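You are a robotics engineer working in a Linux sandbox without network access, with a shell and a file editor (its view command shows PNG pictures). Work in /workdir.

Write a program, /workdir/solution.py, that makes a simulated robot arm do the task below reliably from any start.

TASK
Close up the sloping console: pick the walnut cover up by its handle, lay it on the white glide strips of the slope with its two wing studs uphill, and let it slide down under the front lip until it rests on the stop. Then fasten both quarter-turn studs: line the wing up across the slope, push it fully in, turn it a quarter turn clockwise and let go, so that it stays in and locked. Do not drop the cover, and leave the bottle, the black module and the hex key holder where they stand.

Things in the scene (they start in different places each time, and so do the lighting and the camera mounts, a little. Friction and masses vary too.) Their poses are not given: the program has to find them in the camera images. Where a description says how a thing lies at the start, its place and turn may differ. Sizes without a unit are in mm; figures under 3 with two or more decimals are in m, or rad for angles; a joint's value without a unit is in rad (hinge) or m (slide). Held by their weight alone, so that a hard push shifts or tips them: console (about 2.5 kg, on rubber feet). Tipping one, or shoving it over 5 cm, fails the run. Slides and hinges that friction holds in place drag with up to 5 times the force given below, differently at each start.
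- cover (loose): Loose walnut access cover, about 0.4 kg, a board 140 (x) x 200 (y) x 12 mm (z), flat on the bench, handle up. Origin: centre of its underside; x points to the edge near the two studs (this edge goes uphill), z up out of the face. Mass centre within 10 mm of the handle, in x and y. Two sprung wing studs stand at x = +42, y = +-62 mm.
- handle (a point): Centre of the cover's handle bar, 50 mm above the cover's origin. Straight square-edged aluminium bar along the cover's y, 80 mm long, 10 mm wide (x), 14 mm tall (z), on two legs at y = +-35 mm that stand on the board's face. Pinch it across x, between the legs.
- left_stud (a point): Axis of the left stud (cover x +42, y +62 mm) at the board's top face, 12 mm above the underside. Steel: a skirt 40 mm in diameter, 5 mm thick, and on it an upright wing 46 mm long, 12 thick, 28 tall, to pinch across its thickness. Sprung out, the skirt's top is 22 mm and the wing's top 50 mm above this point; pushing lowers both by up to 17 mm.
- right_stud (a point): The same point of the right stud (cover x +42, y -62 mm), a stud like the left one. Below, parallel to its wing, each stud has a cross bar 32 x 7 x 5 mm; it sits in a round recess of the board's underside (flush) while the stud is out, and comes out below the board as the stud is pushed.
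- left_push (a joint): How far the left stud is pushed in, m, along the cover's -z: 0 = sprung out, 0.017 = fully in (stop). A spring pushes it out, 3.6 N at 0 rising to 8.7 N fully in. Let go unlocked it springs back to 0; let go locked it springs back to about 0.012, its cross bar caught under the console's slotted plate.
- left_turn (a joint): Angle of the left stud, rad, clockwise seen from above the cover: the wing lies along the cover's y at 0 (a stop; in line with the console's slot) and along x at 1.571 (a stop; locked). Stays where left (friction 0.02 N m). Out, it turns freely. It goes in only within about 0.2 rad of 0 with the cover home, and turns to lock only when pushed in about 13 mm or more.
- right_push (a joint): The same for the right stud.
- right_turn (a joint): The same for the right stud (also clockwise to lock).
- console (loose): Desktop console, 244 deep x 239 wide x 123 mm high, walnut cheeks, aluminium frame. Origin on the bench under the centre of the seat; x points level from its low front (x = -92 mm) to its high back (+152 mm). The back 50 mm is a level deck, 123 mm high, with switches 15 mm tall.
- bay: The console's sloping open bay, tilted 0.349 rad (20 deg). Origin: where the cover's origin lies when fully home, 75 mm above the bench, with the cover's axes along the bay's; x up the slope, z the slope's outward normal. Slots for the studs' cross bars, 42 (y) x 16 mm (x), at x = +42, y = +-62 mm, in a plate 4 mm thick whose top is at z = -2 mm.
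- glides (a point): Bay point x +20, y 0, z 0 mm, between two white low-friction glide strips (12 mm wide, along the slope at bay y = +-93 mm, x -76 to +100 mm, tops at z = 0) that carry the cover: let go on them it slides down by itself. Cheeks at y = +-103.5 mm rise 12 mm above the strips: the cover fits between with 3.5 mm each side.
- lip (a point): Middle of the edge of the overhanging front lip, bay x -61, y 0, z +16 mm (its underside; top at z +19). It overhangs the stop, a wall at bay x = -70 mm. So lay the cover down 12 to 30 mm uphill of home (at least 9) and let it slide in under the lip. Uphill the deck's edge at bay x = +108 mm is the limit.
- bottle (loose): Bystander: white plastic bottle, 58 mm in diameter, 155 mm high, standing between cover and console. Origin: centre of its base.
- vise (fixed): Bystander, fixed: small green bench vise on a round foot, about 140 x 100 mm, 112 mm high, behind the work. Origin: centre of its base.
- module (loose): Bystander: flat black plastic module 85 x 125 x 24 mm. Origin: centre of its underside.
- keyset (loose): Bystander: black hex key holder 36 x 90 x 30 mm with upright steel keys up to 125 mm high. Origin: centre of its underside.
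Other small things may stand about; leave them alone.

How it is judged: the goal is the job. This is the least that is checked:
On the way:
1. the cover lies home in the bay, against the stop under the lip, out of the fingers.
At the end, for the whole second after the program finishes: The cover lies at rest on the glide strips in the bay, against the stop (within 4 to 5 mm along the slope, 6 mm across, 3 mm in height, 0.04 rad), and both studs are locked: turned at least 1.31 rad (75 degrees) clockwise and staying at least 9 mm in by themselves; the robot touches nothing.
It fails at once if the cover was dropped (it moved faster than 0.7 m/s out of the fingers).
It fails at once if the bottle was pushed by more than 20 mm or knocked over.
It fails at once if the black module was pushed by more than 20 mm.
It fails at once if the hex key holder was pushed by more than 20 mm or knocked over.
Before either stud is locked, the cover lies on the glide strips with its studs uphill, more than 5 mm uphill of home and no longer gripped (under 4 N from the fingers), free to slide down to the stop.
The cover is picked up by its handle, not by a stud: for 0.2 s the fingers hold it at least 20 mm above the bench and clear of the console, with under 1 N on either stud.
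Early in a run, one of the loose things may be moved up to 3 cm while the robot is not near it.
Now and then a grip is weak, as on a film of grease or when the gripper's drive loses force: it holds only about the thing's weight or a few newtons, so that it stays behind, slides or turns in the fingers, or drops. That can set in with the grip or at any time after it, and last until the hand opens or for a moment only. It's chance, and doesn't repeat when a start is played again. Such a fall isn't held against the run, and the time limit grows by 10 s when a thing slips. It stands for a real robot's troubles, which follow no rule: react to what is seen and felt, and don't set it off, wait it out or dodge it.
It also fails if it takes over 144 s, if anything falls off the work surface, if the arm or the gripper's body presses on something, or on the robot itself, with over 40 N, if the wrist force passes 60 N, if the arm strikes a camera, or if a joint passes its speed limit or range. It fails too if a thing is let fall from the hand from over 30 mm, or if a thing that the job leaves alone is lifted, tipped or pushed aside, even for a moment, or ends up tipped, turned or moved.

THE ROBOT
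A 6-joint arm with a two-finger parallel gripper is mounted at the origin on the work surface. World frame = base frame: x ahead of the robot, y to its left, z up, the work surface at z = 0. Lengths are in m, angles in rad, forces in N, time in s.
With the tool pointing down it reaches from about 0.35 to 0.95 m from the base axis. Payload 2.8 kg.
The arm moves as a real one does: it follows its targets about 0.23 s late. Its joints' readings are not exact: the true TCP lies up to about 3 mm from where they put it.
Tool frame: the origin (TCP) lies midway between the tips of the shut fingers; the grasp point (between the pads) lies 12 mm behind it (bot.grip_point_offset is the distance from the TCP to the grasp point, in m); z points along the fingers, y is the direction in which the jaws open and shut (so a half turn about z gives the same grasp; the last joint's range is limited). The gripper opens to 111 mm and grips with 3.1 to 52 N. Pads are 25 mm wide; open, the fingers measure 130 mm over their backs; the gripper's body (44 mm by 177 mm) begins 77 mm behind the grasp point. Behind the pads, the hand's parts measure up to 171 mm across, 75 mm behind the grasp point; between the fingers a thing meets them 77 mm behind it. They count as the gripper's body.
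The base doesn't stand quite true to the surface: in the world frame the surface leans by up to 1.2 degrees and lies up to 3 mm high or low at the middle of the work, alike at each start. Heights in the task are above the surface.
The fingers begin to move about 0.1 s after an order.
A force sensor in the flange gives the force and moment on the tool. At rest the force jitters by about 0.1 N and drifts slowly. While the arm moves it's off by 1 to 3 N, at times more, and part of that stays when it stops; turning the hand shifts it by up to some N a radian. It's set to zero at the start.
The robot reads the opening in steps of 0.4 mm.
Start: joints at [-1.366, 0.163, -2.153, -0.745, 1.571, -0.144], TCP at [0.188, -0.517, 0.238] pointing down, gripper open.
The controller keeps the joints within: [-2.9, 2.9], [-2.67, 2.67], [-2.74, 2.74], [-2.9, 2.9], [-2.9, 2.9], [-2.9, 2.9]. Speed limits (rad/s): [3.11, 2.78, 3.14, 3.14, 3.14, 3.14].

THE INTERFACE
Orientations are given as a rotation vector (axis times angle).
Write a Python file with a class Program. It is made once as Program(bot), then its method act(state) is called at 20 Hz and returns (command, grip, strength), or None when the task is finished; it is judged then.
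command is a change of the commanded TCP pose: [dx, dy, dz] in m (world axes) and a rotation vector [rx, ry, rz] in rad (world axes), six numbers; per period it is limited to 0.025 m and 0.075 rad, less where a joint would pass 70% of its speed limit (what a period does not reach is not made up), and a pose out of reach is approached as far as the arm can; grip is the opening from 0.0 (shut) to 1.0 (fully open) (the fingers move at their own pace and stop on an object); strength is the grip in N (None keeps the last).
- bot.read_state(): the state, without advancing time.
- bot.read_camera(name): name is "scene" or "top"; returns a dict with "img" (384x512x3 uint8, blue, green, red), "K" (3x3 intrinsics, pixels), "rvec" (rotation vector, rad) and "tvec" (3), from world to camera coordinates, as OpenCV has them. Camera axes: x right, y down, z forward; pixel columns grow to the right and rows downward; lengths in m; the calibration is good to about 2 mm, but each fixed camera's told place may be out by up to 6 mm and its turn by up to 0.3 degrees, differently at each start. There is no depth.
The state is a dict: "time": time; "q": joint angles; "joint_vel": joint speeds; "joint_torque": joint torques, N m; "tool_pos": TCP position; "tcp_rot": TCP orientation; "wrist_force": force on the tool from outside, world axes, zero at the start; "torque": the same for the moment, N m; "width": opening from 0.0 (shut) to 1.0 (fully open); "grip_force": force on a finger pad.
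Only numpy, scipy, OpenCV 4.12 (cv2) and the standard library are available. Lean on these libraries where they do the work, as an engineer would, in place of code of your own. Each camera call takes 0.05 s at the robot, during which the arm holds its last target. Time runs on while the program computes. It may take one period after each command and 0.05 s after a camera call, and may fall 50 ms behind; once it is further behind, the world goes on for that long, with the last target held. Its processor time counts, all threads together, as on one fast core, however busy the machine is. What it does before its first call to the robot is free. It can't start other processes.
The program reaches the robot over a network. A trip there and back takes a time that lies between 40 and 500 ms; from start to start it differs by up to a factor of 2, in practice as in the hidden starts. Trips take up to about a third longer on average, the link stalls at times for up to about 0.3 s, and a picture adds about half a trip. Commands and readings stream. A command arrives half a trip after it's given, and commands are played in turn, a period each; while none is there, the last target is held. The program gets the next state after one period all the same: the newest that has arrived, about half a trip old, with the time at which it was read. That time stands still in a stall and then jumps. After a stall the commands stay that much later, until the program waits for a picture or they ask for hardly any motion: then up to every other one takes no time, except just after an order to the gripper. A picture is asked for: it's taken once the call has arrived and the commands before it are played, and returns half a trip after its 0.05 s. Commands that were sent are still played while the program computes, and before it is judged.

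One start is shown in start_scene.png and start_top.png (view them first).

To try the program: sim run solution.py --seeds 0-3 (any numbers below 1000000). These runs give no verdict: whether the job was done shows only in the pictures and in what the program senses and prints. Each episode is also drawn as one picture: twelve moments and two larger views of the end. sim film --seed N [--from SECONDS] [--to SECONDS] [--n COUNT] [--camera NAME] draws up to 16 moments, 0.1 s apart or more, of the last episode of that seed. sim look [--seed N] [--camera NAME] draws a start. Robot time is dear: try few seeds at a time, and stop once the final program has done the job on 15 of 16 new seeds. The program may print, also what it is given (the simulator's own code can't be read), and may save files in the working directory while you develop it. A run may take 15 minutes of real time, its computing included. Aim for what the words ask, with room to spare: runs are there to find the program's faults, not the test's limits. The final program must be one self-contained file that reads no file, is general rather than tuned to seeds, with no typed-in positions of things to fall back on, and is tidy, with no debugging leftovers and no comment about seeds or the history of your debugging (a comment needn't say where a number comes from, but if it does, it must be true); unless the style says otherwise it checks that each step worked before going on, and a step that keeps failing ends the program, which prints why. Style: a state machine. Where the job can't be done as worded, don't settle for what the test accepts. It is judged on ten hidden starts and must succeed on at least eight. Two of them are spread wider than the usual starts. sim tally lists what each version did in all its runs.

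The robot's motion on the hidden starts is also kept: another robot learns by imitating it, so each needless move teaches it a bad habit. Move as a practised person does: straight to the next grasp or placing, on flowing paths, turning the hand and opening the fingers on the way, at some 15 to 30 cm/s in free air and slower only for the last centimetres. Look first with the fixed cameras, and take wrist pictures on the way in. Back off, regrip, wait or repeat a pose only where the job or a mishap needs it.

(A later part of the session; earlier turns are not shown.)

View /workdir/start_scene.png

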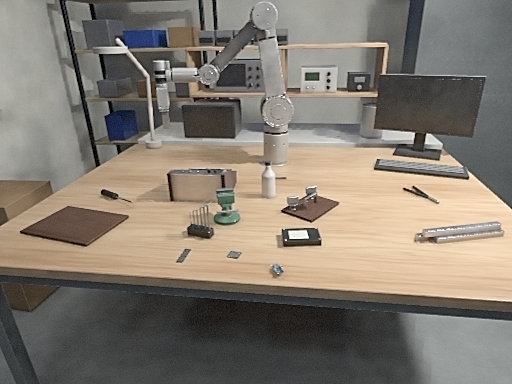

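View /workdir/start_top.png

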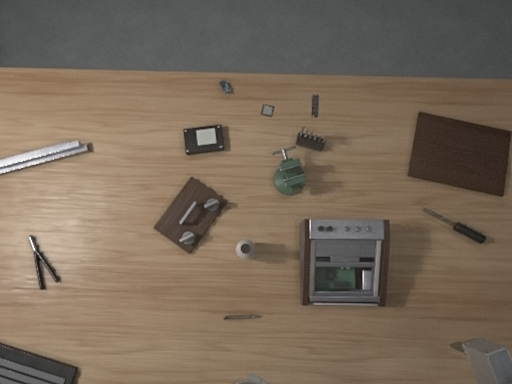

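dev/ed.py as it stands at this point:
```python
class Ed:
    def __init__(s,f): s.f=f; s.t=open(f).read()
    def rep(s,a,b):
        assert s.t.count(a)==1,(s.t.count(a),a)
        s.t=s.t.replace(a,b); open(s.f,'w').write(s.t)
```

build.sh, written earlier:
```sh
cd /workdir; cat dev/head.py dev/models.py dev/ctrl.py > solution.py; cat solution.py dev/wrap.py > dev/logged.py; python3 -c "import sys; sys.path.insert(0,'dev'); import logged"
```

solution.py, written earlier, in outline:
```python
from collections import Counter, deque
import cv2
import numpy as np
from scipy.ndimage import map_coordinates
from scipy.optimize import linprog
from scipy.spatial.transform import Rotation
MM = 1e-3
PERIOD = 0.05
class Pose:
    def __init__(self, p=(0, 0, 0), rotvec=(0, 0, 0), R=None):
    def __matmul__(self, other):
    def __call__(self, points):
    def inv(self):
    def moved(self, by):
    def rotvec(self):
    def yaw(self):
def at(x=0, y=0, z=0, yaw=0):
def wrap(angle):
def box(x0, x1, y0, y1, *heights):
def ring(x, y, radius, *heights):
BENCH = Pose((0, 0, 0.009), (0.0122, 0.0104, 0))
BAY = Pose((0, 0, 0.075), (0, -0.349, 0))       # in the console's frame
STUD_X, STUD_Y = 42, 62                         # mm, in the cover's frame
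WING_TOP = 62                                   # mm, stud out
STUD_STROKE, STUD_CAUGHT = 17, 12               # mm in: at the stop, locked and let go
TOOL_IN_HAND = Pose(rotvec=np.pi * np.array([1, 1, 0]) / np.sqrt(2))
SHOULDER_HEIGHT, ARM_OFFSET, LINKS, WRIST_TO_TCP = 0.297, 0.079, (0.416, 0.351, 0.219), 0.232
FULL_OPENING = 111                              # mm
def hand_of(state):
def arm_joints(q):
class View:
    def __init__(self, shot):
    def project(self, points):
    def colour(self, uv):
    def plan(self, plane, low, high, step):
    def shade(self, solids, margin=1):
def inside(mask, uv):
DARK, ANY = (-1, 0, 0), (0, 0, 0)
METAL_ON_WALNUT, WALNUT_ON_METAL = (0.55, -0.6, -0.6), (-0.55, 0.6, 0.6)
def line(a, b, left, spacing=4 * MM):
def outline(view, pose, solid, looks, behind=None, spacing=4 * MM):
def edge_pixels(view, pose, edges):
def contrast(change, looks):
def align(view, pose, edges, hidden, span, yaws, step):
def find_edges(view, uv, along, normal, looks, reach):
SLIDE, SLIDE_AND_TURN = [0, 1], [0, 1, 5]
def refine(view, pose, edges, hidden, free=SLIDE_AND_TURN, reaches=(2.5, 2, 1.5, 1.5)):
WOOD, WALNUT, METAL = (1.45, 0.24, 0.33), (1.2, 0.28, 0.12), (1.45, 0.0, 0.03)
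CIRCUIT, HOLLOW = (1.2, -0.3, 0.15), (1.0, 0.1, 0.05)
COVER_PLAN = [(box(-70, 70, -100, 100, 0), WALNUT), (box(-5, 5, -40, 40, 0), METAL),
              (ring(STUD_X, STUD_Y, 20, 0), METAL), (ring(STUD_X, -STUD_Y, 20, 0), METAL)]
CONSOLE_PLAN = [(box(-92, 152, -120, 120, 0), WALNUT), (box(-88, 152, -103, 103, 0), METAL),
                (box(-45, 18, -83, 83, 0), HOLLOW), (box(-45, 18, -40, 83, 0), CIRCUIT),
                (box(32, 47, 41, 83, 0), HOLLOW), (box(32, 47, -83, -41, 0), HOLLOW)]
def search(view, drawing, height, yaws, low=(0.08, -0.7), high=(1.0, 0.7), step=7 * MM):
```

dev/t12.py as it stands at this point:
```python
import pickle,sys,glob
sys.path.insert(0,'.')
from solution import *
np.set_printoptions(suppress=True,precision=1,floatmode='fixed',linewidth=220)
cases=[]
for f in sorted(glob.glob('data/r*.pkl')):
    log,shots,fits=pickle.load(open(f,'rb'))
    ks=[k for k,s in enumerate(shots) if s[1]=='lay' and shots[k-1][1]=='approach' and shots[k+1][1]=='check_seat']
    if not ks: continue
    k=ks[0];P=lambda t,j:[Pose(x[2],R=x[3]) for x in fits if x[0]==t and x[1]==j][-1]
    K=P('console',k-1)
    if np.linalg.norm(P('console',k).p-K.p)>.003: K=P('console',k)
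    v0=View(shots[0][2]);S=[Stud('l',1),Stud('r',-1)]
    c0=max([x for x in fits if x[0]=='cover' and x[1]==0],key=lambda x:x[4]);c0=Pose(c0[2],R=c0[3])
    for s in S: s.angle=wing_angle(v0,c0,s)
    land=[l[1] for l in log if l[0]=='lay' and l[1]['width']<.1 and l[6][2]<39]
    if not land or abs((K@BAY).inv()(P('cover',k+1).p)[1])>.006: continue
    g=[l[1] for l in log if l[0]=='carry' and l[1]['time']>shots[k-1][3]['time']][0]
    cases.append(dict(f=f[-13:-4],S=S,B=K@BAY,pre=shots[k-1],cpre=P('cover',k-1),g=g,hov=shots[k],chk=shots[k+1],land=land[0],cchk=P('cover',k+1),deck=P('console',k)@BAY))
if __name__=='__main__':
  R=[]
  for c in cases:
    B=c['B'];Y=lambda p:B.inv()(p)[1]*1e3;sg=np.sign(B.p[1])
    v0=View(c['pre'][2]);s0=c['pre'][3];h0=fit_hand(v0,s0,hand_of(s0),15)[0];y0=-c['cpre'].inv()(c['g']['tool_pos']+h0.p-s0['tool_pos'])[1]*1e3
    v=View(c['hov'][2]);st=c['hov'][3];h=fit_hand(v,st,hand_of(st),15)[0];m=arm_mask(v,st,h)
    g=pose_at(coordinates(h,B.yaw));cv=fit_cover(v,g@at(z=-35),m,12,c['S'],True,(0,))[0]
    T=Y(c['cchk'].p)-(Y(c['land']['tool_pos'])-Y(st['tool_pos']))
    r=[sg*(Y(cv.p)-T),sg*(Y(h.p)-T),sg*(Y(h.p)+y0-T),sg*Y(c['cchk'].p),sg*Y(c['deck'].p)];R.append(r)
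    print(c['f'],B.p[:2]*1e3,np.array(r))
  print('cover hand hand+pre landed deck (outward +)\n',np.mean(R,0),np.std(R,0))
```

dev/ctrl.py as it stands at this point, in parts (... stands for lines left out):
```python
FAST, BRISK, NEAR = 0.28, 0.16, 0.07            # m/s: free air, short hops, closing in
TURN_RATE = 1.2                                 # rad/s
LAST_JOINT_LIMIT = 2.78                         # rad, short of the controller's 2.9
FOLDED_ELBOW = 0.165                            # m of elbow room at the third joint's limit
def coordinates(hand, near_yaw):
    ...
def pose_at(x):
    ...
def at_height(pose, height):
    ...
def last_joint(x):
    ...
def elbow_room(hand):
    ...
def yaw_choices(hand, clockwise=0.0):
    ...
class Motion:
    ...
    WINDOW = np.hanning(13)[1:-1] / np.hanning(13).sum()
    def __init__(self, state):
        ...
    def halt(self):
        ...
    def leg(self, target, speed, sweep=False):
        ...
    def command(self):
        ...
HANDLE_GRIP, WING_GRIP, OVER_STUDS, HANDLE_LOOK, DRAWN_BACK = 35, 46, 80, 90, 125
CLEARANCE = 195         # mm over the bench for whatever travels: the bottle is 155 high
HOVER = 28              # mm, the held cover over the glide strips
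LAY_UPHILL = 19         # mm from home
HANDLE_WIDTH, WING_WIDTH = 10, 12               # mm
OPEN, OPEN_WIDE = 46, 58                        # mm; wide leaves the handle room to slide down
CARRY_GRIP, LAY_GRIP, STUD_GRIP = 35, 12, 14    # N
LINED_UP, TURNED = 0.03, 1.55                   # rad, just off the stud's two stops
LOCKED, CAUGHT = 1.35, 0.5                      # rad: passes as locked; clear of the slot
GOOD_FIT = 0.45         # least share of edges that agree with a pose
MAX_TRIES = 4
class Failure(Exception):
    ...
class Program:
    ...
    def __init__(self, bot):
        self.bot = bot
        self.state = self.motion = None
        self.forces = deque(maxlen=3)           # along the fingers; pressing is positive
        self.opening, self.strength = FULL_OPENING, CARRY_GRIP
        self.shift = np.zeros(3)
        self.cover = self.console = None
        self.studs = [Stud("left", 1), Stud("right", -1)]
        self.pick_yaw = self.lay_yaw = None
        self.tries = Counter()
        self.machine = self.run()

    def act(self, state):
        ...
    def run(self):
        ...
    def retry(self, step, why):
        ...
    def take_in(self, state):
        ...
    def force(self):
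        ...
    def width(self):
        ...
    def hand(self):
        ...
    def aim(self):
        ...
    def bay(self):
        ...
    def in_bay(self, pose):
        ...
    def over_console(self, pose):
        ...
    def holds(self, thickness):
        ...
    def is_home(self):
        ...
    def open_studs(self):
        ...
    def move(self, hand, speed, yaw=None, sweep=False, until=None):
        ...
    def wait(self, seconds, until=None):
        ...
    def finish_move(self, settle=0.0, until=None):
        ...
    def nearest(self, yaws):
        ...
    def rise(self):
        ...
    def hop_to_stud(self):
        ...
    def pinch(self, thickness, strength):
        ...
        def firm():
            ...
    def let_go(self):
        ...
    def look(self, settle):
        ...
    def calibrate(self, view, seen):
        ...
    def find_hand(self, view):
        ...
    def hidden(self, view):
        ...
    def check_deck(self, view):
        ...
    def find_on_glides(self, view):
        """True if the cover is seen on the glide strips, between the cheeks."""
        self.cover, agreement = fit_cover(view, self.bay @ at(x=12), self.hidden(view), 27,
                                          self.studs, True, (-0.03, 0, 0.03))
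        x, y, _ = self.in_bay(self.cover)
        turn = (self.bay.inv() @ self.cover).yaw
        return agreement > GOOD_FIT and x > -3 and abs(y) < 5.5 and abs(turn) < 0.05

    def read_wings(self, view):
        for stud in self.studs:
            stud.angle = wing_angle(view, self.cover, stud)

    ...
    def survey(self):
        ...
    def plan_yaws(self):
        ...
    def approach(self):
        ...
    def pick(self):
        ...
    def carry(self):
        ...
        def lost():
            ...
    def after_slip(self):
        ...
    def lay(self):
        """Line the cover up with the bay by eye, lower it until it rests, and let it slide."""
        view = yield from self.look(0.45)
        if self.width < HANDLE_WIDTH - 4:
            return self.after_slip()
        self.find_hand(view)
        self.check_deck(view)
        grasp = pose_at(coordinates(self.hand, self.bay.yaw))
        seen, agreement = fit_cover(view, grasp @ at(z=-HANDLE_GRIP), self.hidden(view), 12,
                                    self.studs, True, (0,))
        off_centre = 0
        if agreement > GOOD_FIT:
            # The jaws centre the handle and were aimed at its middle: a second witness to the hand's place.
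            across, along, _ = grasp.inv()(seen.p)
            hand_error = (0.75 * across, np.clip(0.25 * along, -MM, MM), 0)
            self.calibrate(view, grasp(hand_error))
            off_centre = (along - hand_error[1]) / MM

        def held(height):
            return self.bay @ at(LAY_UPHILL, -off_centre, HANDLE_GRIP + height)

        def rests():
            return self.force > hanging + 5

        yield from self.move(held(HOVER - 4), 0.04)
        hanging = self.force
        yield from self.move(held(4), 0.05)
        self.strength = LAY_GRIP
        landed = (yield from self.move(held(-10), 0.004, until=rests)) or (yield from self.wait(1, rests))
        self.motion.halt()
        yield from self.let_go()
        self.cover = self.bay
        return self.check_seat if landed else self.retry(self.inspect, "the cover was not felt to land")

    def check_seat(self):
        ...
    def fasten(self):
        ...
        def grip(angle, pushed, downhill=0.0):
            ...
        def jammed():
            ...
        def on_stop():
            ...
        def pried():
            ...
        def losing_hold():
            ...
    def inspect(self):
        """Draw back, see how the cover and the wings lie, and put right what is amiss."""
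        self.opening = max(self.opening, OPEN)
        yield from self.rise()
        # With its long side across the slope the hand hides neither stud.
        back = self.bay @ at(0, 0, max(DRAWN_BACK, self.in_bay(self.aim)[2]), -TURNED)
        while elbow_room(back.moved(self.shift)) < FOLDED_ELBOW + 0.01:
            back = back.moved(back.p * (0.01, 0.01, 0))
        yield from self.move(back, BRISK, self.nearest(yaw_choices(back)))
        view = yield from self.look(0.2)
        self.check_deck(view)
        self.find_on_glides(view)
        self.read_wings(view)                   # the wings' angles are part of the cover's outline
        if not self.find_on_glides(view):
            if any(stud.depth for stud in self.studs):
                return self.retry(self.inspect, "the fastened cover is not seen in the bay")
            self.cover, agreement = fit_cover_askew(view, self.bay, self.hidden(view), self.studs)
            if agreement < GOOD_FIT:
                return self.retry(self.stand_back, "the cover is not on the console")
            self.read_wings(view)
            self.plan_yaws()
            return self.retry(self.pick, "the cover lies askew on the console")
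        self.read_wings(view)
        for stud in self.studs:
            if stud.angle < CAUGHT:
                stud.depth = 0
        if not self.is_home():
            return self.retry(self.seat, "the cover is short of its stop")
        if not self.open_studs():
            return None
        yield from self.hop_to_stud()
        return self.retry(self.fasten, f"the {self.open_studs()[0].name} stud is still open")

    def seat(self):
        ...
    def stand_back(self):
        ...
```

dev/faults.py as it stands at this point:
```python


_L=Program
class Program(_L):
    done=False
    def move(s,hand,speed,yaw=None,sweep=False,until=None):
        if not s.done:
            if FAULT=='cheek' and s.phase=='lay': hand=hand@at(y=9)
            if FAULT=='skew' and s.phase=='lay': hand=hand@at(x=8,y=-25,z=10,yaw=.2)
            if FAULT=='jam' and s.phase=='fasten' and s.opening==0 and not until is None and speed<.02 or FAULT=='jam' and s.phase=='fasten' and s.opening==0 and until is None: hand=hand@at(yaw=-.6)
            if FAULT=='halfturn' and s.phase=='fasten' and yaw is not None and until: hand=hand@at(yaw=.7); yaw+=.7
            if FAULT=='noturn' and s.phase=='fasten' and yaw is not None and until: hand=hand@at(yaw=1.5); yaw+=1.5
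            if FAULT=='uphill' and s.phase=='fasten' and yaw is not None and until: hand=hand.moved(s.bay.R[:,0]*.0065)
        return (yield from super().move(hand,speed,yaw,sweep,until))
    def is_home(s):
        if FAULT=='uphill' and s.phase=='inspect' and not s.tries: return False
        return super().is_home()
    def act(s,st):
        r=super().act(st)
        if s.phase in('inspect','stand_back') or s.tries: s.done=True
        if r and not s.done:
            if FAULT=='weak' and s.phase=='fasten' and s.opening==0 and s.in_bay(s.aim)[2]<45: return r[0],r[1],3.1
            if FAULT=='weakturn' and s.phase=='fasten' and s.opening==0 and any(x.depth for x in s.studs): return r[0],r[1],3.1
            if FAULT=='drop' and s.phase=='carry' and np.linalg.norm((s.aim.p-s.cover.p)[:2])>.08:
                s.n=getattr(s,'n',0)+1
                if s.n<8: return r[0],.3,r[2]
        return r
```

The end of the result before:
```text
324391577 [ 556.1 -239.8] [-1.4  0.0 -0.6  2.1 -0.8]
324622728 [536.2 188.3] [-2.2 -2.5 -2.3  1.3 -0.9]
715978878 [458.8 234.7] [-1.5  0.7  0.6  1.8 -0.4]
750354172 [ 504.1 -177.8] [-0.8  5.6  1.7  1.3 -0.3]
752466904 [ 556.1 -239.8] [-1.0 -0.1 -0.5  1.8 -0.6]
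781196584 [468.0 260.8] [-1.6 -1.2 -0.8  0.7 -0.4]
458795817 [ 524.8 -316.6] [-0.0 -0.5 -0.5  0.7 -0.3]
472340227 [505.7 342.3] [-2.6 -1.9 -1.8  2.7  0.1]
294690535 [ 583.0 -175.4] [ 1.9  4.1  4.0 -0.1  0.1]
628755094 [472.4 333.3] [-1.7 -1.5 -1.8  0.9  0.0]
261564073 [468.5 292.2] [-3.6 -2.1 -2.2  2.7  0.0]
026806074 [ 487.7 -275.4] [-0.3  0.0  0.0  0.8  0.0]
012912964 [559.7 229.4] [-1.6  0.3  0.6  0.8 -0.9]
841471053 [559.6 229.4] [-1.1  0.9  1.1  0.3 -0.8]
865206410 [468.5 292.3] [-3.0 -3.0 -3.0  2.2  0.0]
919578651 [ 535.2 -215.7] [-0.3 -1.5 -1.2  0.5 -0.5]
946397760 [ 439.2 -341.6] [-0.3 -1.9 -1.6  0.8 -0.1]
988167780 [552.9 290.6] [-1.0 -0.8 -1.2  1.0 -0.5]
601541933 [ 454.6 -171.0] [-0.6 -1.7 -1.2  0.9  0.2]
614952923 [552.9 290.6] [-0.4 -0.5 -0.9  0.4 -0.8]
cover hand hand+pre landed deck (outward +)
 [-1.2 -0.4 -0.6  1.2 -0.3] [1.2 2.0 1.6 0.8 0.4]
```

```bash
cd /workdir; cat > dev/t13.py <<'E'
__name__='x'
exec(open('dev/t12.py').read())
log,shots,fits=pickle.load(open(sorted(glob.glob('data/r*.pkl'))[-1],'rb'))
print(len(cases),cases[-1]['f'])
for l in [l for l in log if l[0]=='lay'][20::3]: print(l[6],round(l[5],1),l[1]['torque'])
def edges(view,pose,studs,skz,side):
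    e=[outline(view,pose,box(-5,5,-40,40,57),METAL_ON_WALNUT,spacing=2*MM)];lab=[0]*len(e[0])
    for stud in studs:
        fr=stud.frame(stud.angle);sk,w=fr(ring(0,0,20,*skz)),fr(box(-6,6,-23,23,62,34))
        a=outline(view,pose,sk,METAL_ON_WALNUT,view.shade([pose(w)],0),2*MM);b=outline(view,pose,w[:4],METAL_ON_WALNUT,view.shade([pose(sk)],0),2*MM)
        e+=[a,b];lab+=[1]*len(a)+[2]*len(b)
    return np.vstack(e),np.array(lab)
R=[]
for c in cases:
    B=c['B'];Y=lambda p:B.inv()(p)[1]*1e3;sg=np.sign(B.p[1])
    v=View(c['hov'][2]);st=c['hov'][3];h=fit_hand(v,st,hand_of(st),15)[0];m=arm_mask(v,st,h)
    g=pose_at(coordinates(h,B.yaw));cv=fit_cover(v,g@at(z=-35),m,12,c['S'],True,(0,))[0]
    T=Y(c['cchk'].p)-(Y(c['land']['tool_pos'])-Y(st['tool_pos']))
    tp=cv@at(y=T-Y(cv.p));e,lab=edges(v,tp,c['S'],(33,),0);uv,al,n=edge_pixels(v,tp,e);off,w=find_edges(v,uv,al,n,e[:,6:],1.5);ok=(w>.3)&~inside(m,uv)
    ny=-e[:,3]*sg   # outward component of the part's outward normal
    r=[]
    for k,cond in((0,ny<-.7),(1,ny<-.6),(1,abs(ny)<.4),(2,ny>.5),(2,ny<-.5)):
        q=ok&(lab==k)&cond;r.append(-np.median(off[q])*2.85 if q.sum()>1 else np.nan)
    R.append(r);print(c['f'],np.array(r),round(abs(B.p[1]),2),(st['joint_vel']*100), Y(c['land']['tool_pos'])-Y([l for l in [c['land']]][0]['tool_pos']))
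print('apparent growth: handle end, skirt inner, skirt up/down, wing outer, wing inner',np.nanmean(R,0),np.nanstd(R,0))
E
python3 dev/t13.py
```

```text
20 614952923
[17.7 -2.4 64.5] -5.3 [ 0.0  0.6 -0.0]
[17.6 -2.3 64.3] -4.9 [ 0.0  0.6 -0.0]
[17.6 -2.3 64.2] -5.1 [ 0.0  0.6 -0.0]
[17.5 -2.3 64.2] -4.9 [0.0 0.6 0.0]
[17.5 -2.3 64.1] -4.8 [ 0.0  0.6 -0.0]
[16.9 -2.2 62.7] -4.9 [0.0 0.6 0.0]
[15.1 -1.9 58.7] -5.8 [0.1 0.6 0.0]
[15.2 -3.1 55.3] -4.3 [-0.0  0.6  0.0]
[17.3 -3.8 47.5] -2.5 [-0.0  0.6 -0.0]
[18.5 -2.8 42.7] 19.0 [1.0 1.7 0.3]
[21.2 -4.0 42.4] 24.7 [0.9 1.7 0.2]
[21.3 -4.3 41.7] 24.2 [0.8 1.7 0.2]
[21.3 -4.4 40.9] 24.7 [0.7 1.8 0.2]
324391577 [ 1.7  1.0  0.7 -2.0 -0.0] 0.24 [-0.1  1.1 -0.2 -0.6  0.2 -0.1] 0.0
324622728 [ 1.7  2.3  0.3 -2.1  1.7] 0.19 [ 0.2  1.2  0.0 -0.5 -0.1  0.1] 0.0
715978878 [ 1.3  1.2 -0.3 -1.6 -0.9] 0.23 [ 0.0  1.4 -0.4 -0.8 -0.3 -0.2] 0.0
750354172 [ 1.3  0.6  0.3 -1.8  nan] 0.18 [-0.1  0.5 -0.1 -0.4 -0.0 -0.0] 0.0
752466904 [ 0.6  0.9  0.5 -1.4  0.8] 0.24 [ 0.0  0.3 -0.1 -0.1 -0.0 -0.1] 0.0
781196584 [ 1.3  2.3 -0.5 -1.5 -0.3] 0.26 [-0.1  0.6 -0.1 -0.4 -0.2  0.2] 0.0
458795817 [ 0.7 -0.2  0.3 -1.5 -1.5] 0.32 [ 0.0  1.1 -0.4 -0.3  0.1  0.0] 0.0
472340227 [ 1.7  2.5 -0.3 -3.2  nan] 0.34 [ 0.3  1.2 -0.1 -1.1 -0.0 -0.0] 0.0
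294690535 [-0.2 -1.6  0.2  0.9 -1.2] 0.18 [-0.0  0.7 -0.2 -0.2 -0.1 -0.1] 0.0
628755094 [ 1.9  1.8  0.2 -1.4  nan] 0.33 [ 0.1  0.9 -0.2 -0.5 -0.1  0.0] 0.0
261564073 [ nan  2.0 -0.9 -3.5  0.3] 0.29 [ 0.2  1.1 -0.1 -0.5 -0.3  0.0] 0.0
026806074 [ 2.1  0.3  1.0 -1.6  nan] 0.28 [-0.0  0.4 -0.0 -0.2  0.1 -0.1] 0.0
012912964 [ 0.8  1.4 -0.8 -1.7  0.9] 0.23 [ 0.1  0.4 -0.1 -0.1 -0.1 -0.0] 0.0
841471053 [ 0.1  0.9 -1.2 -2.7 -0.1] 0.23 [ 0.0  0.4 -0.0 -0.1 -0.1 -0.0] 0.0
865206410 [ 3.0  3.2  0.3 -3.4  nan] 0.29 [ 0.4  1.1 -0.2 -0.7 -0.2  0.0] 0.0
919578651 [ 0.1 -0.0 -0.1 -2.0 -1.7] 0.22 [-0.1  0.5 -0.0 -0.2  0.1 -0.1] 0.0
946397760 [ 0.4  0.3  0.4 -1.2 -0.3] 0.34 [-0.0  0.4 -0.1 -0.3  0.0 -0.1] 0.0
988167780 [ 1.6  1.5  0.2 -0.1  nan] 0.29 [ 0.1  0.6 -0.1 -0.1 -0.1 -0.0] 0.0
601541933 [ 0.8  0.9  0.1 -0.6 -0.0] 0.17 [ 0.1  1.0 -0.1 -0.4 -0.0 -0.0] 0.0
614952923 [0.8 1.0 0.1 0.2 nan] 0.29 [-0.1  0.3 -0.1 -0.1  0.1 -0.1] 0.0
apparent growth: handle end, skirt inner, skirt up/down, wing outer, wing inner [ 1.1  1.1  0.0 -1.6 -0.2] [0.8 1.1 0.5 1.1 0.9]
```

```bash
cd /workdir; cat > dev/t14.py <<'E'
__name__='x'
exec(open('dev/t12.py').read().replace("land=land[0],","land=land[-1],L=[l for l in log if l[0]=='lay'],"))
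R=[]
for c in cases:
    B=c['B'];Y=lambda p:B.inv()(p)[1]*1e3;sg=np.sign(B.p[1])
    v0=View(c['pre'][2]);s0=c['pre'][3];h0=fit_hand(v0,s0,hand_of(s0),15)[0];y0=-c['cpre'].inv()(c['g']['tool_pos']+h0.p-s0['tool_pos'])[1]*1e3
    v=View(c['hov'][2]);st=c['hov'][3];h=fit_hand(v,st,hand_of(st),15)[0];m=arm_mask(v,st,h)
    g=pose_at(coordinates(h,B.yaw));cv=fit_cover(v,g@at(z=-35),m,12,c['S'],True,(0,))[0]
    T=Y(c['cchk'].p)-(Y(c['land']['tool_pos'])-Y(st['tool_pos']))
    L=c['L'];cmd=Y(L[-1][2][:3]);z=np.array([l[6][2] for l in L]);i=np.argmax(z<49);j=np.argmax(z<39)
    r=np.array([Y(cv.p)-T,Y(h.p)+y0-T,Y(L[i][1]['tool_pos'])-cmd,Y(L[j][1]['tool_pos'])-cmd,Y(c['land']['tool_pos'])-cmd,T+Y(L[i][1]['tool_pos'])-Y(st['tool_pos'])]);R.append((sg,*r))
    print(c['f'],sg,r)
R=np.array(R);print('cover err, hand err, track@cheek, track@39, track@land, true@cheek')
for s in(1,-1): print(s,R[R[:,0]==s,1:].mean(0),R[R[:,0]==s,1:].std(0))
for w in(0,.25,.5): print(w,np.sqrt(np.mean(((1-w)*R[:,1]+w*R[:,2])**2)))
E
python3 dev/t14.py
```

```text
324391577 -1.0 [-0.7 -1.6  0.4 -0.4 -2.6  0.8]
324622728 1.0 [-0.9 -1.0  0.7 -0.5  0.8  1.1]
715978878 1.0 [-0.9  1.3 -1.4  0.2  0.8 -0.4]
750354172 -1.0 [-0.4 -2.8 -0.8 -0.4 -1.6 -0.4]
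752466904 -1.0 [-0.7 -1.3  0.4 -0.4 -2.2  0.8]
781196584 1.0 [-0.1  0.6 -2.0 -0.5  1.0 -2.2]
458795817 -1.0 [-1.3 -0.9 -2.2 -0.4 -1.8 -1.1]
472340227 1.0 [-1.2 -0.4  0.5 -0.4  1.0  2.1]
294690535 -1.0 [-1.4 -3.5 -0.8 -1.6 -1.1  0.4]
628755094 1.0 [-0.4 -0.5  0.0 -0.8  0.6  0.3]
261564073 1.0 [-2.5 -1.1 -0.6 -0.3  0.8  1.3]
026806074 -1.0 [-1.0 -1.4 -0.6 -0.4 -1.7  0.3]
012912964 1.0 [-0.2  2.0 -0.2 -0.7  0.7 -0.1]
841471053 1.0 [ 0.4  2.6 -0.5 -0.7  0.8 -1.0]
865206410 1.0 [-1.6 -1.7 -0.6 -0.4  1.0  0.7]
919578651 -1.0 [-0.5  0.4 -0.4 -0.4 -1.2  0.3]
946397760 -1.0 [-0.9  0.4 -0.5 -0.4 -1.7  0.3]
988167780 1.0 [ 0.3  0.1 -1.0 -0.6  0.8 -0.7]
601541933 -1.0 [-0.8 -0.2  0.6 -0.2 -1.7  1.4]
614952923 1.0 [ 0.9  0.5 -0.8 -0.6  0.8 -1.2]
cover err, hand err, track@cheek, track@39, track@land, true@cheek
1 [-0.6  0.2 -0.5 -0.5  0.8 -0.0] [0.9 1.3 0.7 0.2 0.1 1.2]
-1 [-0.9 -1.2 -0.4 -0.5 -1.7  0.3] [0.3 1.3 0.8 0.4 0.4 0.7]
0 1.024771928841018
0.25 1.0278171232657956
0.5 1.1255524584337495
```

```bash
cd /workdir; python3 - <<'E'
import sys; sys.path.insert(0,'dev')
from ed import Ed
c=Ed('dev/ctrl.py')
c.rep('''            # The jaws centre the handle and were aimed at its middle: a second witness to the hand's place.
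            across, along, _ = grasp.inv()(seen.p)
            hand_error = (0.75 * across, np.clip(0.25 * along, -MM, MM), 0)
            self.calibrate(view, grasp(hand_error))
            off_centre = (along - hand_error[1]) / MM
''','''            # The jaws centre the handle and were aimed at its middle, so a small gap
            # between hand and cover is partly the error of each fit.
            across, along, _ = grasp.inv()(seen.p) / MM
            error = np.clip(0.2 * along, -0.8, 0.8)
            self.calibrate(view, (grasp @ at(0.75 * across, error)).p)
            off_centre = along - 2 * error
''')
c.rep("at(LAY_UPHILL, -off_centre, HANDLE_GRIP + height)","at(LAY_UPHILL, self.lay_aside - off_centre, HANDLE_GRIP + height)")
c.rep('''        yield from self.move(held(HOVER - 4), 0.04)
        hanging = self.force
        yield from self.move(held(4), 0.05)
''','''        # Any faster, and the arm strays sideways while the cover passes between the cheeks.
        yield from self.move(held(HOVER - 4), 0.03)
        hanging = self.force
        yield from self.move(held(4), 0.025)
''')
c.rep('''        self.pick_yaw = self.lay_yaw = None
''','''        self.pick_yaw = self.lay_yaw = None
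        self.lay_aside = 0                      # mm, away from a cheek that the cover caught on
''')
c.rep('''        if not self.is_home():
            return self.retry(self.seat,''','''        x, y, _ = self.in_bay(self.cover)
        if x > 6.5 and abs(y) > 2 and not fastened:     # too high to pass under the lip
            self.cover = lying_on(self.bay, self.bay @ at(x, np.copysign(5.5, y)))
            self.lay_aside -= np.copysign(1.5, y)
            self.plan_yaws()
            return self.retry(self.pick, "the cover rides on a cheek")
        if not self.is_home():
            return self.retry(self.seat,''')
c.rep('''        if not self.find_on_glides(view):
            if any(stud.depth for stud in self.studs):
''','''        fastened = any(stud.depth for stud in self.studs)
        if not self.find_on_glides(view):
            if fastened:
''')
f=Ed('dev/faults.py')
f.rep("hand=hand@at(y=9)","hand=hand@at(y=5*np.sign(s.console.p[1]))")
E
sh dev/build.sh; (sim run dev/f_cheek.py --seeds 15-16 & sim run dev/logged.py --seeds 109 & wait) | grep -v '^ *$'
```

```text
seed 109: ran (38.72 s, 0.74 s of it while the program computed)
  peaks (forces smoothed over 0.04 s; joint_speed as a share of its limit): {'wrist_N': 21.78, 'joint_speed': 0.37}
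  printed:
    /workdir/data/r1799220204308042709.pkl
      0.0 survey    console [-1.4 -5.1  1.2] 0.87   cover [-0.6 -3.1  3.6] 0.86   cover [0.6 3.3 3.6] 0.63
      0.0 approach    hand [-0.6 -8.2 -0.1] 0.74   console [27.1  9.6 -0.0] 0.86   cover [-0.1  0.1 -0.2] 0.92
      6.0 pick 
      8.2 carry 
     11.7 lay    hand [-1.6 -2.7 -0.5] 0.83   console [0.0 0.9 0.1] 0.91   cover [-0.9  2.6  0.0] 0.95
     16.7 check_seat    cover [-11.1  -1.5   0.2] 0.80
     18.8 fasten 
     27.8 fasten 
     34.8 inspect    console [0.1 0.2 0.2] 0.84   cover [-10.8  -2.4   0.1] 0.78   cover [-10.8  -2.3   0.0] 0.78 wings 1.50 1.55 The cover is home and both studs are locked.
seed 109 drawn, picture: /workdir/pics/film_88_109.png
1 run
seed 15: ran (52.34 s, 1.68 s of it while the program computed)
  peaks (forces smoothed over 0.04 s; joint_speed as a share of its limit): {'wrist_N': 24.08, 'joint_speed': 0.45}
  printed:
    /workdir/data/r1799220204552554214.pkl
      0.0 survey    console [-3.4  5.7 -1.0] 0.93   cover [-5.1 -0.3  1.5] 0.91   cover [5.1 0.3 1.6] 0.63
      0.0 approach    hand [0.3 0.4 0.0] 0.77   console [-0.1  0.0 -0.0] 0.94   cover [25.3  9.3 -0.2] 1.00
      4.5 pick 
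      6.8 carry 
     10.1 lay    hand [1.6 0.3 0.5] 0.87   console [-0.2  0.2 -0.1] 1.00   cover [-0.1  1.8  0.0] 0.55
     14.4 check_seat    cover [-3.5  6.5  0.1] 0.8616.9 s: the cover was not seen home.
     16.9 inspect    console [-0.0  0.2 -0.1] 1.00   cover [-3.3  7.3  0.3] 0.85   cover [-3.3  7.3  0.2] 0.83   cover [-7.3  4.9  0.2] 0.86   cover [-2.0  4.9 -1.2] 0.85   cover [ 0.0 -0.1  0.1] 0.8619.1 s: the cover lies askew on the console.
     wings 0.55 0.30 
     19.1 pick 
     23.2 carry 
     23.8 lay    hand [-1.0 -0.1 -0.3] 0.87   console [-0.1  0.2 -0.1] 1.00   cover [-1.5  0.1  0.0] 0.66
     29.0 check_seat    cover [-10.6   1.2  -0.1] 0.69
     31.4 fasten 
     40.7 fasten 
     48.1 inspect    console [-0.1  0.2 -0.1] 1.00   cover [-10.9   1.3  -0.3] 0.92   cover [-10.9   1.7  -0.4] 0.90 wings 1.40 1.50 The cover is home and both studs are locked.
seed 16: ran (56.88 s, 1.61 s of it while the program computed)
  peaks (forces smoothed over 0.04 s; joint_speed as a share of its limit): {'wrist_N': 26.75, 'joint_speed': 0.38}
  printed:
    /workdir/data/r1799220204634188322.pkl
      0.0 survey    console [-1.8 -5.4  1.5] 0.97   cover [ 1.5 -1.8  0.2] 0.88   cover [-1.6  2.1  0.2] 0.59
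      0.0 approach    hand [-0.2 -4.5 -0.1] 0.80   console [-0.0 -0.1  0.0] 0.95   cover [-29.2   0.5   0.0] 0.95
      6.5 pick 
      9.1 carry 
     12.6 lay    hand [-3.0 -2.2 -1.0] 0.82   console [-0.3  0.5 -0.1] 1.00   cover [-0.8  2.6  0.0] 0.74
     17.1 check_seat    cover [-3.1 -8.1  0.5] 0.9019.6 s: the cover was not seen home.
     19.6 inspect    console [-0.1  0.5 -0.1] 1.00   cover [-2.9 -8.2  0.4] 0.88   cover [-2.8 -8.4  0.5] 0.89   cover [-8.8 -5.4  0.3] 0.86   cover [-1.1 -4.0  0.6] 0.91   cover [0.0 0.0 0.0] 0.9122.1 s: the cover lies askew on the console.
     wings 0.25 0.70 
     22.1 pick 
     26.3 carry 
     27.0 lay    hand [-0.2 -0.0 -0.1] 0.82   console [-0.4  0.4 -0.0] 1.00   cover [-1.3  0.9  0.0] 0.70
     32.5 check_seat    cover [-11.3  -1.4  -0.0] 0.85
     35.2 fasten 
     44.9 fasten 
     52.6 inspect    console [-0.2  0.9 -0.3] 0.99   cover [-10.1  -3.0   0.3] 0.87   cover [-10.1  -3.1   0.4] 0.85 wings 1.50 1.55 The cover is home and both studs are locked.
seed 15 drawn, picture: /workdir/pics/film_90_15.png
seed 16 drawn, picture: /workdir/pics/film_90_16.png
2 run
```

```bash
cd /workdir; cat > dev/t15.py <<'E'
__name__='x'
exec(open('dev/t12.py').read())
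np.set_printoptions(precision=2)
R=[]
for c in cases:
    B=c['B'];Y=lambda p:np.degrees(wrap(2*(B.inv()@p).yaw)/2)
    v=View(c['hov'][2]);st=c['hov'][3];h=fit_hand(v,st,hand_of(st),15)[0];m=arm_mask(v,st,h)
    g=pose_at(coordinates(h,B.yaw));cv=fit_cover(v,g@at(z=-35),m,12,c['S'],True,(0,))[0]
    e=cover_edges(v,cv,c['S'],True)
    a=refine(v,cv,e,m)[0];b=refine(v,cv,e[e[:,2]<.013],m,[0,5])[0]
    L=arm_solids(st,h);eb=outline(v,h,HAND_BODY,ANY,v.shade(L+[h(x) for x in WRIST]),.0025)
    r=np.array([Y(g),Y(a),Y(b),Y(refine(v,h,eb,m*0,reaches=(1.5,1.2))[0]),Y(c['deck']),Y(c['cchk'])]);R.append(r);print(c['f'],(B.p[:2]*1e3).round(),r)
print('reading, cover all, board only, hand body, deck, home',np.mean(R,0),np.std(R,0));print(np.corrcoef(np.array(R).T))
E
python3 dev/t15.py
```

```text
324391577 [ 556.00 -240.00] [-0.03 -1.22 -1.98 -1.01 -0.26  0.19]
324622728 [536.00 188.00] [-0.01 -0.69 -1.21 -0.55  0.32 -0.15]
715978878 [459.00 235.00] [-0.04  0.15 -1.75 -0.22  0.16 -0.47]
750354172 [ 504.00 -178.00] [ 0.01 -0.01  0.19 -0.35  0.05 -0.07]
752466904 [ 556.00 -240.00] [-0.04 -0.81 -2.14 -1.15 -0.21  0.16]
781196584 [468.00 261.00] [ 0.05  1.26  1.20  0.16  0.14 -0.30]
458795817 [ 525.00 -317.00] [ 0.02 -0.82 -0.60 -0.69 -0.03 -0.04]
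472340227 [506.00 342.00] [-0.03 -0.53 -0.71  0.18 -0.17 -0.30]
294690535 [ 583.00 -175.00] [ 0.00 -0.21 -0.33 -0.67 -0.03  0.17]
628755094 [472.00 333.00] [ 0.03 -0.66 -0.58 -0.06  0.10  0.06]
261564073 [468.00 292.00] [-0.13 -1.20 -0.95 -0.23  0.00 -0.80]
026806074 [ 488.00 -275.00] [-0.00 -1.58 -1.52 -0.42  0.03 -0.11]
012912964 [560.00 229.00] [ 0.03 -0.43 -1.27  0.01  0.32  0.23]
841471053 [560.00 229.00] [ 0.03 -0.77 -1.16  0.00  0.30  0.17]
865206410 [468.00 292.00] [-0.12 -0.26 -0.19 -0.33  0.00 -0.64]
919578651 [ 535.00 -216.00] [-0.00 -0.17 -0.10 -0.84 -0.01 -0.09]
946397760 [ 439.00 -342.00] [ 0.00 -1.83 -1.87 -0.55 -0.03 -0.09]
988167780 [553.00 291.00] [-0.01  0.70 -0.04 -0.23  0.19 -0.54]
601541933 [ 455.00 -171.00] [ 0.02 -0.24 -0.24 -0.20  0.07  0.22]
614952923 [553.00 291.00] [-0.01  0.59 -0.08  0.16  0.29 -0.67]
308042709 [ 532.00 -373.00] [ 0.00 -1.11 -0.58 -0.35  0.08  0.18]
reading, cover all, board only, hand body, deck, home [-0.01 -0.47 -0.76 -0.35  0.06 -0.14] [0.04 0.74 0.81 0.37 0.16 0.32]
[[ 1.00  0.19  0.24  0.19  0.38  0.61]
 [ 0.19  1.00  0.73  0.44  0.39 -0.35]
 [ 0.24  0.73  1.00  0.46  0.27 -0.27]
 [ 0.19  0.44  0.46  1.00  0.59 -0.36]
 [ 0.38  0.39  0.27  0.59  1.00 -0.15]
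 [ 0.61 -0.35 -0.27 -0.36 -0.15  1.00]]
```

```bash
cd /workdir; sed -i 's/y=5\*np.sign/y=2*np.sign/' dev/faults.py; sh dev/build.sh; sim run dev/f_cheek.py --seeds 109 | grep -v '^ *$'
```

```text
seed 109: ran (78.27 s, 2.74 s of it while the program computed)
  peaks (forces smoothed over 0.04 s; joint_speed as a share of its limit): {'wrist_N': 26.68, 'joint_speed': 0.38}
  printed:
    /workdir/data/r1799220315949569061.pkl
      0.0 survey    console [-1.4 -5.1  1.2] 0.87   cover [-0.6 -3.1  3.6] 0.86   cover [0.6 3.3 3.6] 0.63
      0.0 approach    hand [-0.5 -8.2 -0.1] 0.71   console [27.1  9.6 -0.0] 0.86   cover [-0.2  0.1 -0.2] 0.92
      6.0 pick 
      8.2 carry 
     11.7 lay    hand [-2.0 -2.7 -0.6] 0.83   console [0.1 0.5 0.2] 0.85   cover [-0.6  2.8  0.0] 0.89
     15.7 check_seat    cover [-3.2 -4.6  0.5] 0.9217.8 s: the cover was not seen home.
     17.8 inspect    console [0.1 0.7 0.1] 0.86   cover [-2.8 -5.8  0.8] 0.88   cover [-2.8 -5.8  0.9] 0.86   cover [-8.5 -1.6  0.9] 0.84   cover [-2.3 -4.5  0.1] 0.86   cover [ 1.0 -0.4  0.6] 0.9320.3 s: the cover lies askew on the console.
     wings 0.00 0.30 
     20.3 pick 
     24.5 carry 
     25.2 lay    hand [-0.1 -0.0 -0.0] 0.83   console [-0.1  0.3  0.2] 0.84   cover [-0.7  2.6  0.0] 0.74
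     29.1 check_seat    cover [-3.3 -4.5  0.3] 0.8931.3 s: the cover was not seen home.
     31.3 inspect    console [0.1 0.9 0.1] 0.89   cover [-3.0 -5.7  0.7] 0.86   cover [-3.0 -5.7  0.7] 0.86   cover [-8.6 -1.5  0.7] 0.83   cover [-2.4 -4.4  0.1] 0.85   cover [ 1.0 -0.4  0.5] 0.8833.7 s: the cover lies askew on the console.
     wings 0.00 0.30 
     33.7 pick 
     37.8 carry 
     38.3 lay    hand [ 0.4 -0.4  0.1] 0.84   console [-0.0  0.8  0.1] 0.90   cover [-1.3  2.3  0.0] 0.84
     42.4 check_seat    cover [-3.1 -3.6  0.7] 0.9044.7 s: the cover was not seen home.
     44.7 inspect    console [0.2 0.5 0.1] 0.85   cover [-2.8 -4.9  1.1] 0.84   cover [-2.8 -4.7  1.1] 0.8747.0 s: the cover rides on a cheek.
     wings 0.00 0.25 
     47.0 pick 
     50.3 carry 
     51.0 lay    hand [ 1.0 -0.7  0.4] 0.77   console [0.0 0.4 0.1] 0.86   cover [-1.6  3.1  0.0] 0.79
     56.1 check_seat    cover [-11.2  -0.9   0.3] 0.81
     58.4 fasten 
     67.1 fasten 
     74.3 inspect    console [0.1 0.1 0.2] 0.84   cover [-9.9 -2.7  0.3] 0.78   cover [-9.9 -2.4  0.2] 0.80 wings 1.50 1.55 The cover is home and both studs are locked.
seed 109 drawn, picture: /workdir/pics/film_91_109.png
1 run
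```

```bash
cd /workdir; cat > dev/t16.py <<'E'
import pickle,sys,glob
sys.path.insert(0,'.')
from solution import *
np.set_printoptions(suppress=True,precision=1,floatmode='fixed',linewidth=220)
log,shots,fits=pickle.load(open(glob.glob('data/r*949569061.pkl')[0],'rb'))
P=lambda t,j:[Pose(x[2],R=x[3]) for x in fits if x[0]==t and x[1]==j][-1]
K=P('console',1);S=[Stud('l',1),Stud('r',-1)];S[0].angle=0;S[1].angle=.27
o=[]
for j in(1,5,len(shots)-2,4):
    v=View(shots[j][2]);c0=v.project(K([.02,0,.1])).astype(int)-52;z=9
    m=cv2.resize(shots[j][2]['img'][c0[1]:c0[1]+104,c0[0]:c0[0]+104],None,fx=z,fy=z,interpolation=cv2.INTER_CUBIC);m=cv2.convertScaleAbs(m,alpha=1.7)
    def dr(p,col):
        for a in v.project(p): cv2.circle(m,tuple(((a-c0+.5)*z).astype(int)),1,col)
    dr(K((CONSOLE_EDGES if j==1 else DECK_EDGES)[:,:3]),(0,255,0))
    for y in(103.5,-103.5,-119.5,119.5): dr((K@BAY)(line((-.07,y*MM,.012),(.1,y*MM,.012),ANY)[:,:3]),(255,255,0))
    if j>1: c=P('cover',j);dr(c(cover_edges(v,c,S,True)[:,:3]),(0,0,255));dr(c(outline(v,c,box(-70,70,-100,100,0,12),ANY)[:,:3]),(255,0,255))
    o.append(m)
cv2.imwrite('dev/z.png',np.vstack([np.hstack(o[:2]),np.hstack(o[2:])]))
for l in [l for l in log if l[0]=='lay']:
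    if 47<l[6][2]<50 or l[6][2]<38 and l[5]<0 : print(round(l[1]['time'],2),l[6],round(l[5],1),np.array([*(K@BAY).inv()(l[2][:3])*1e3]))
E
python3 dev/t16.py
```

View /workdir/dev/z.png

```text
14.85 [18.2 -5.6 49.4] -4.5 [20.9  6.6 37.0]
14.9 [18.6 -5.2 48.1] -2.7 [20.9  6.6 36.8]
25.54 [12.3 -3.6 49.5] -5.0 [20.8 10.2 62.2]
28.23 [18.4 -4.0 49.5] -2.7 [21.4  8.1 36.8]
28.27 [18.5 -4.3 48.5] -3.0 [21.4  8.1 36.6]
28.32 [18.3 -4.5 47.4] -2.8 [21.4  8.1 36.4]
38.82 [12.0 -3.8 48.9] -6.5 [21.4  9.7 62.0]
51.38 [11.3 -3.1 48.9] -5.0 [21.9  9.5 61.9]
54.08 [18.2 -2.8 49.0] -5.3 [22.0  9.2 36.7]
54.11 [18.4 -2.6 48.4] -5.0 [22.0  9.2 36.5]
54.16 [18.7 -2.1 47.2] -4.6 [22.0  9.2 36.3]
54.98 [19.4 -0.8 37.9] -4.8 [22.0  9.2 33.1]
55.01 [19.4 -0.8 37.8] -4.6 [22.0  9.2 32.9]
55.06 [19.4 -0.7 37.5] -4.5 [22.0  9.2 32.7]
55.11 [19.4 -0.7 37.3] -4.3 [22.0  9.2 32.5]
55.12 [19.4 -0.7 37.2] -4.6 [22.0  9.2 32.3]
55.17 [19.4 -0.7 37.0] -4.3 [22.0  9.2 32.1]
55.23 [19.4 -0.7 36.8] -4.8 [22.0  9.2 31.9]
55.32 [19.3 -0.8 36.5] -4.6 [22.0  9.2 31.7]
55.37 [19.4 -0.9 36.3] -3.9 [22.0  9.2 31.5]
55.42 [19.4 -0.9 36.2] -3.9 [22.0  9.2 31.3]
55.46 [19.5 -1.0 36.1] -3.2 [22.0  9.2 31.1]
55.51 [19.6 -1.0 36.0] -0.7 [22.0  9.2 30.9]
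```

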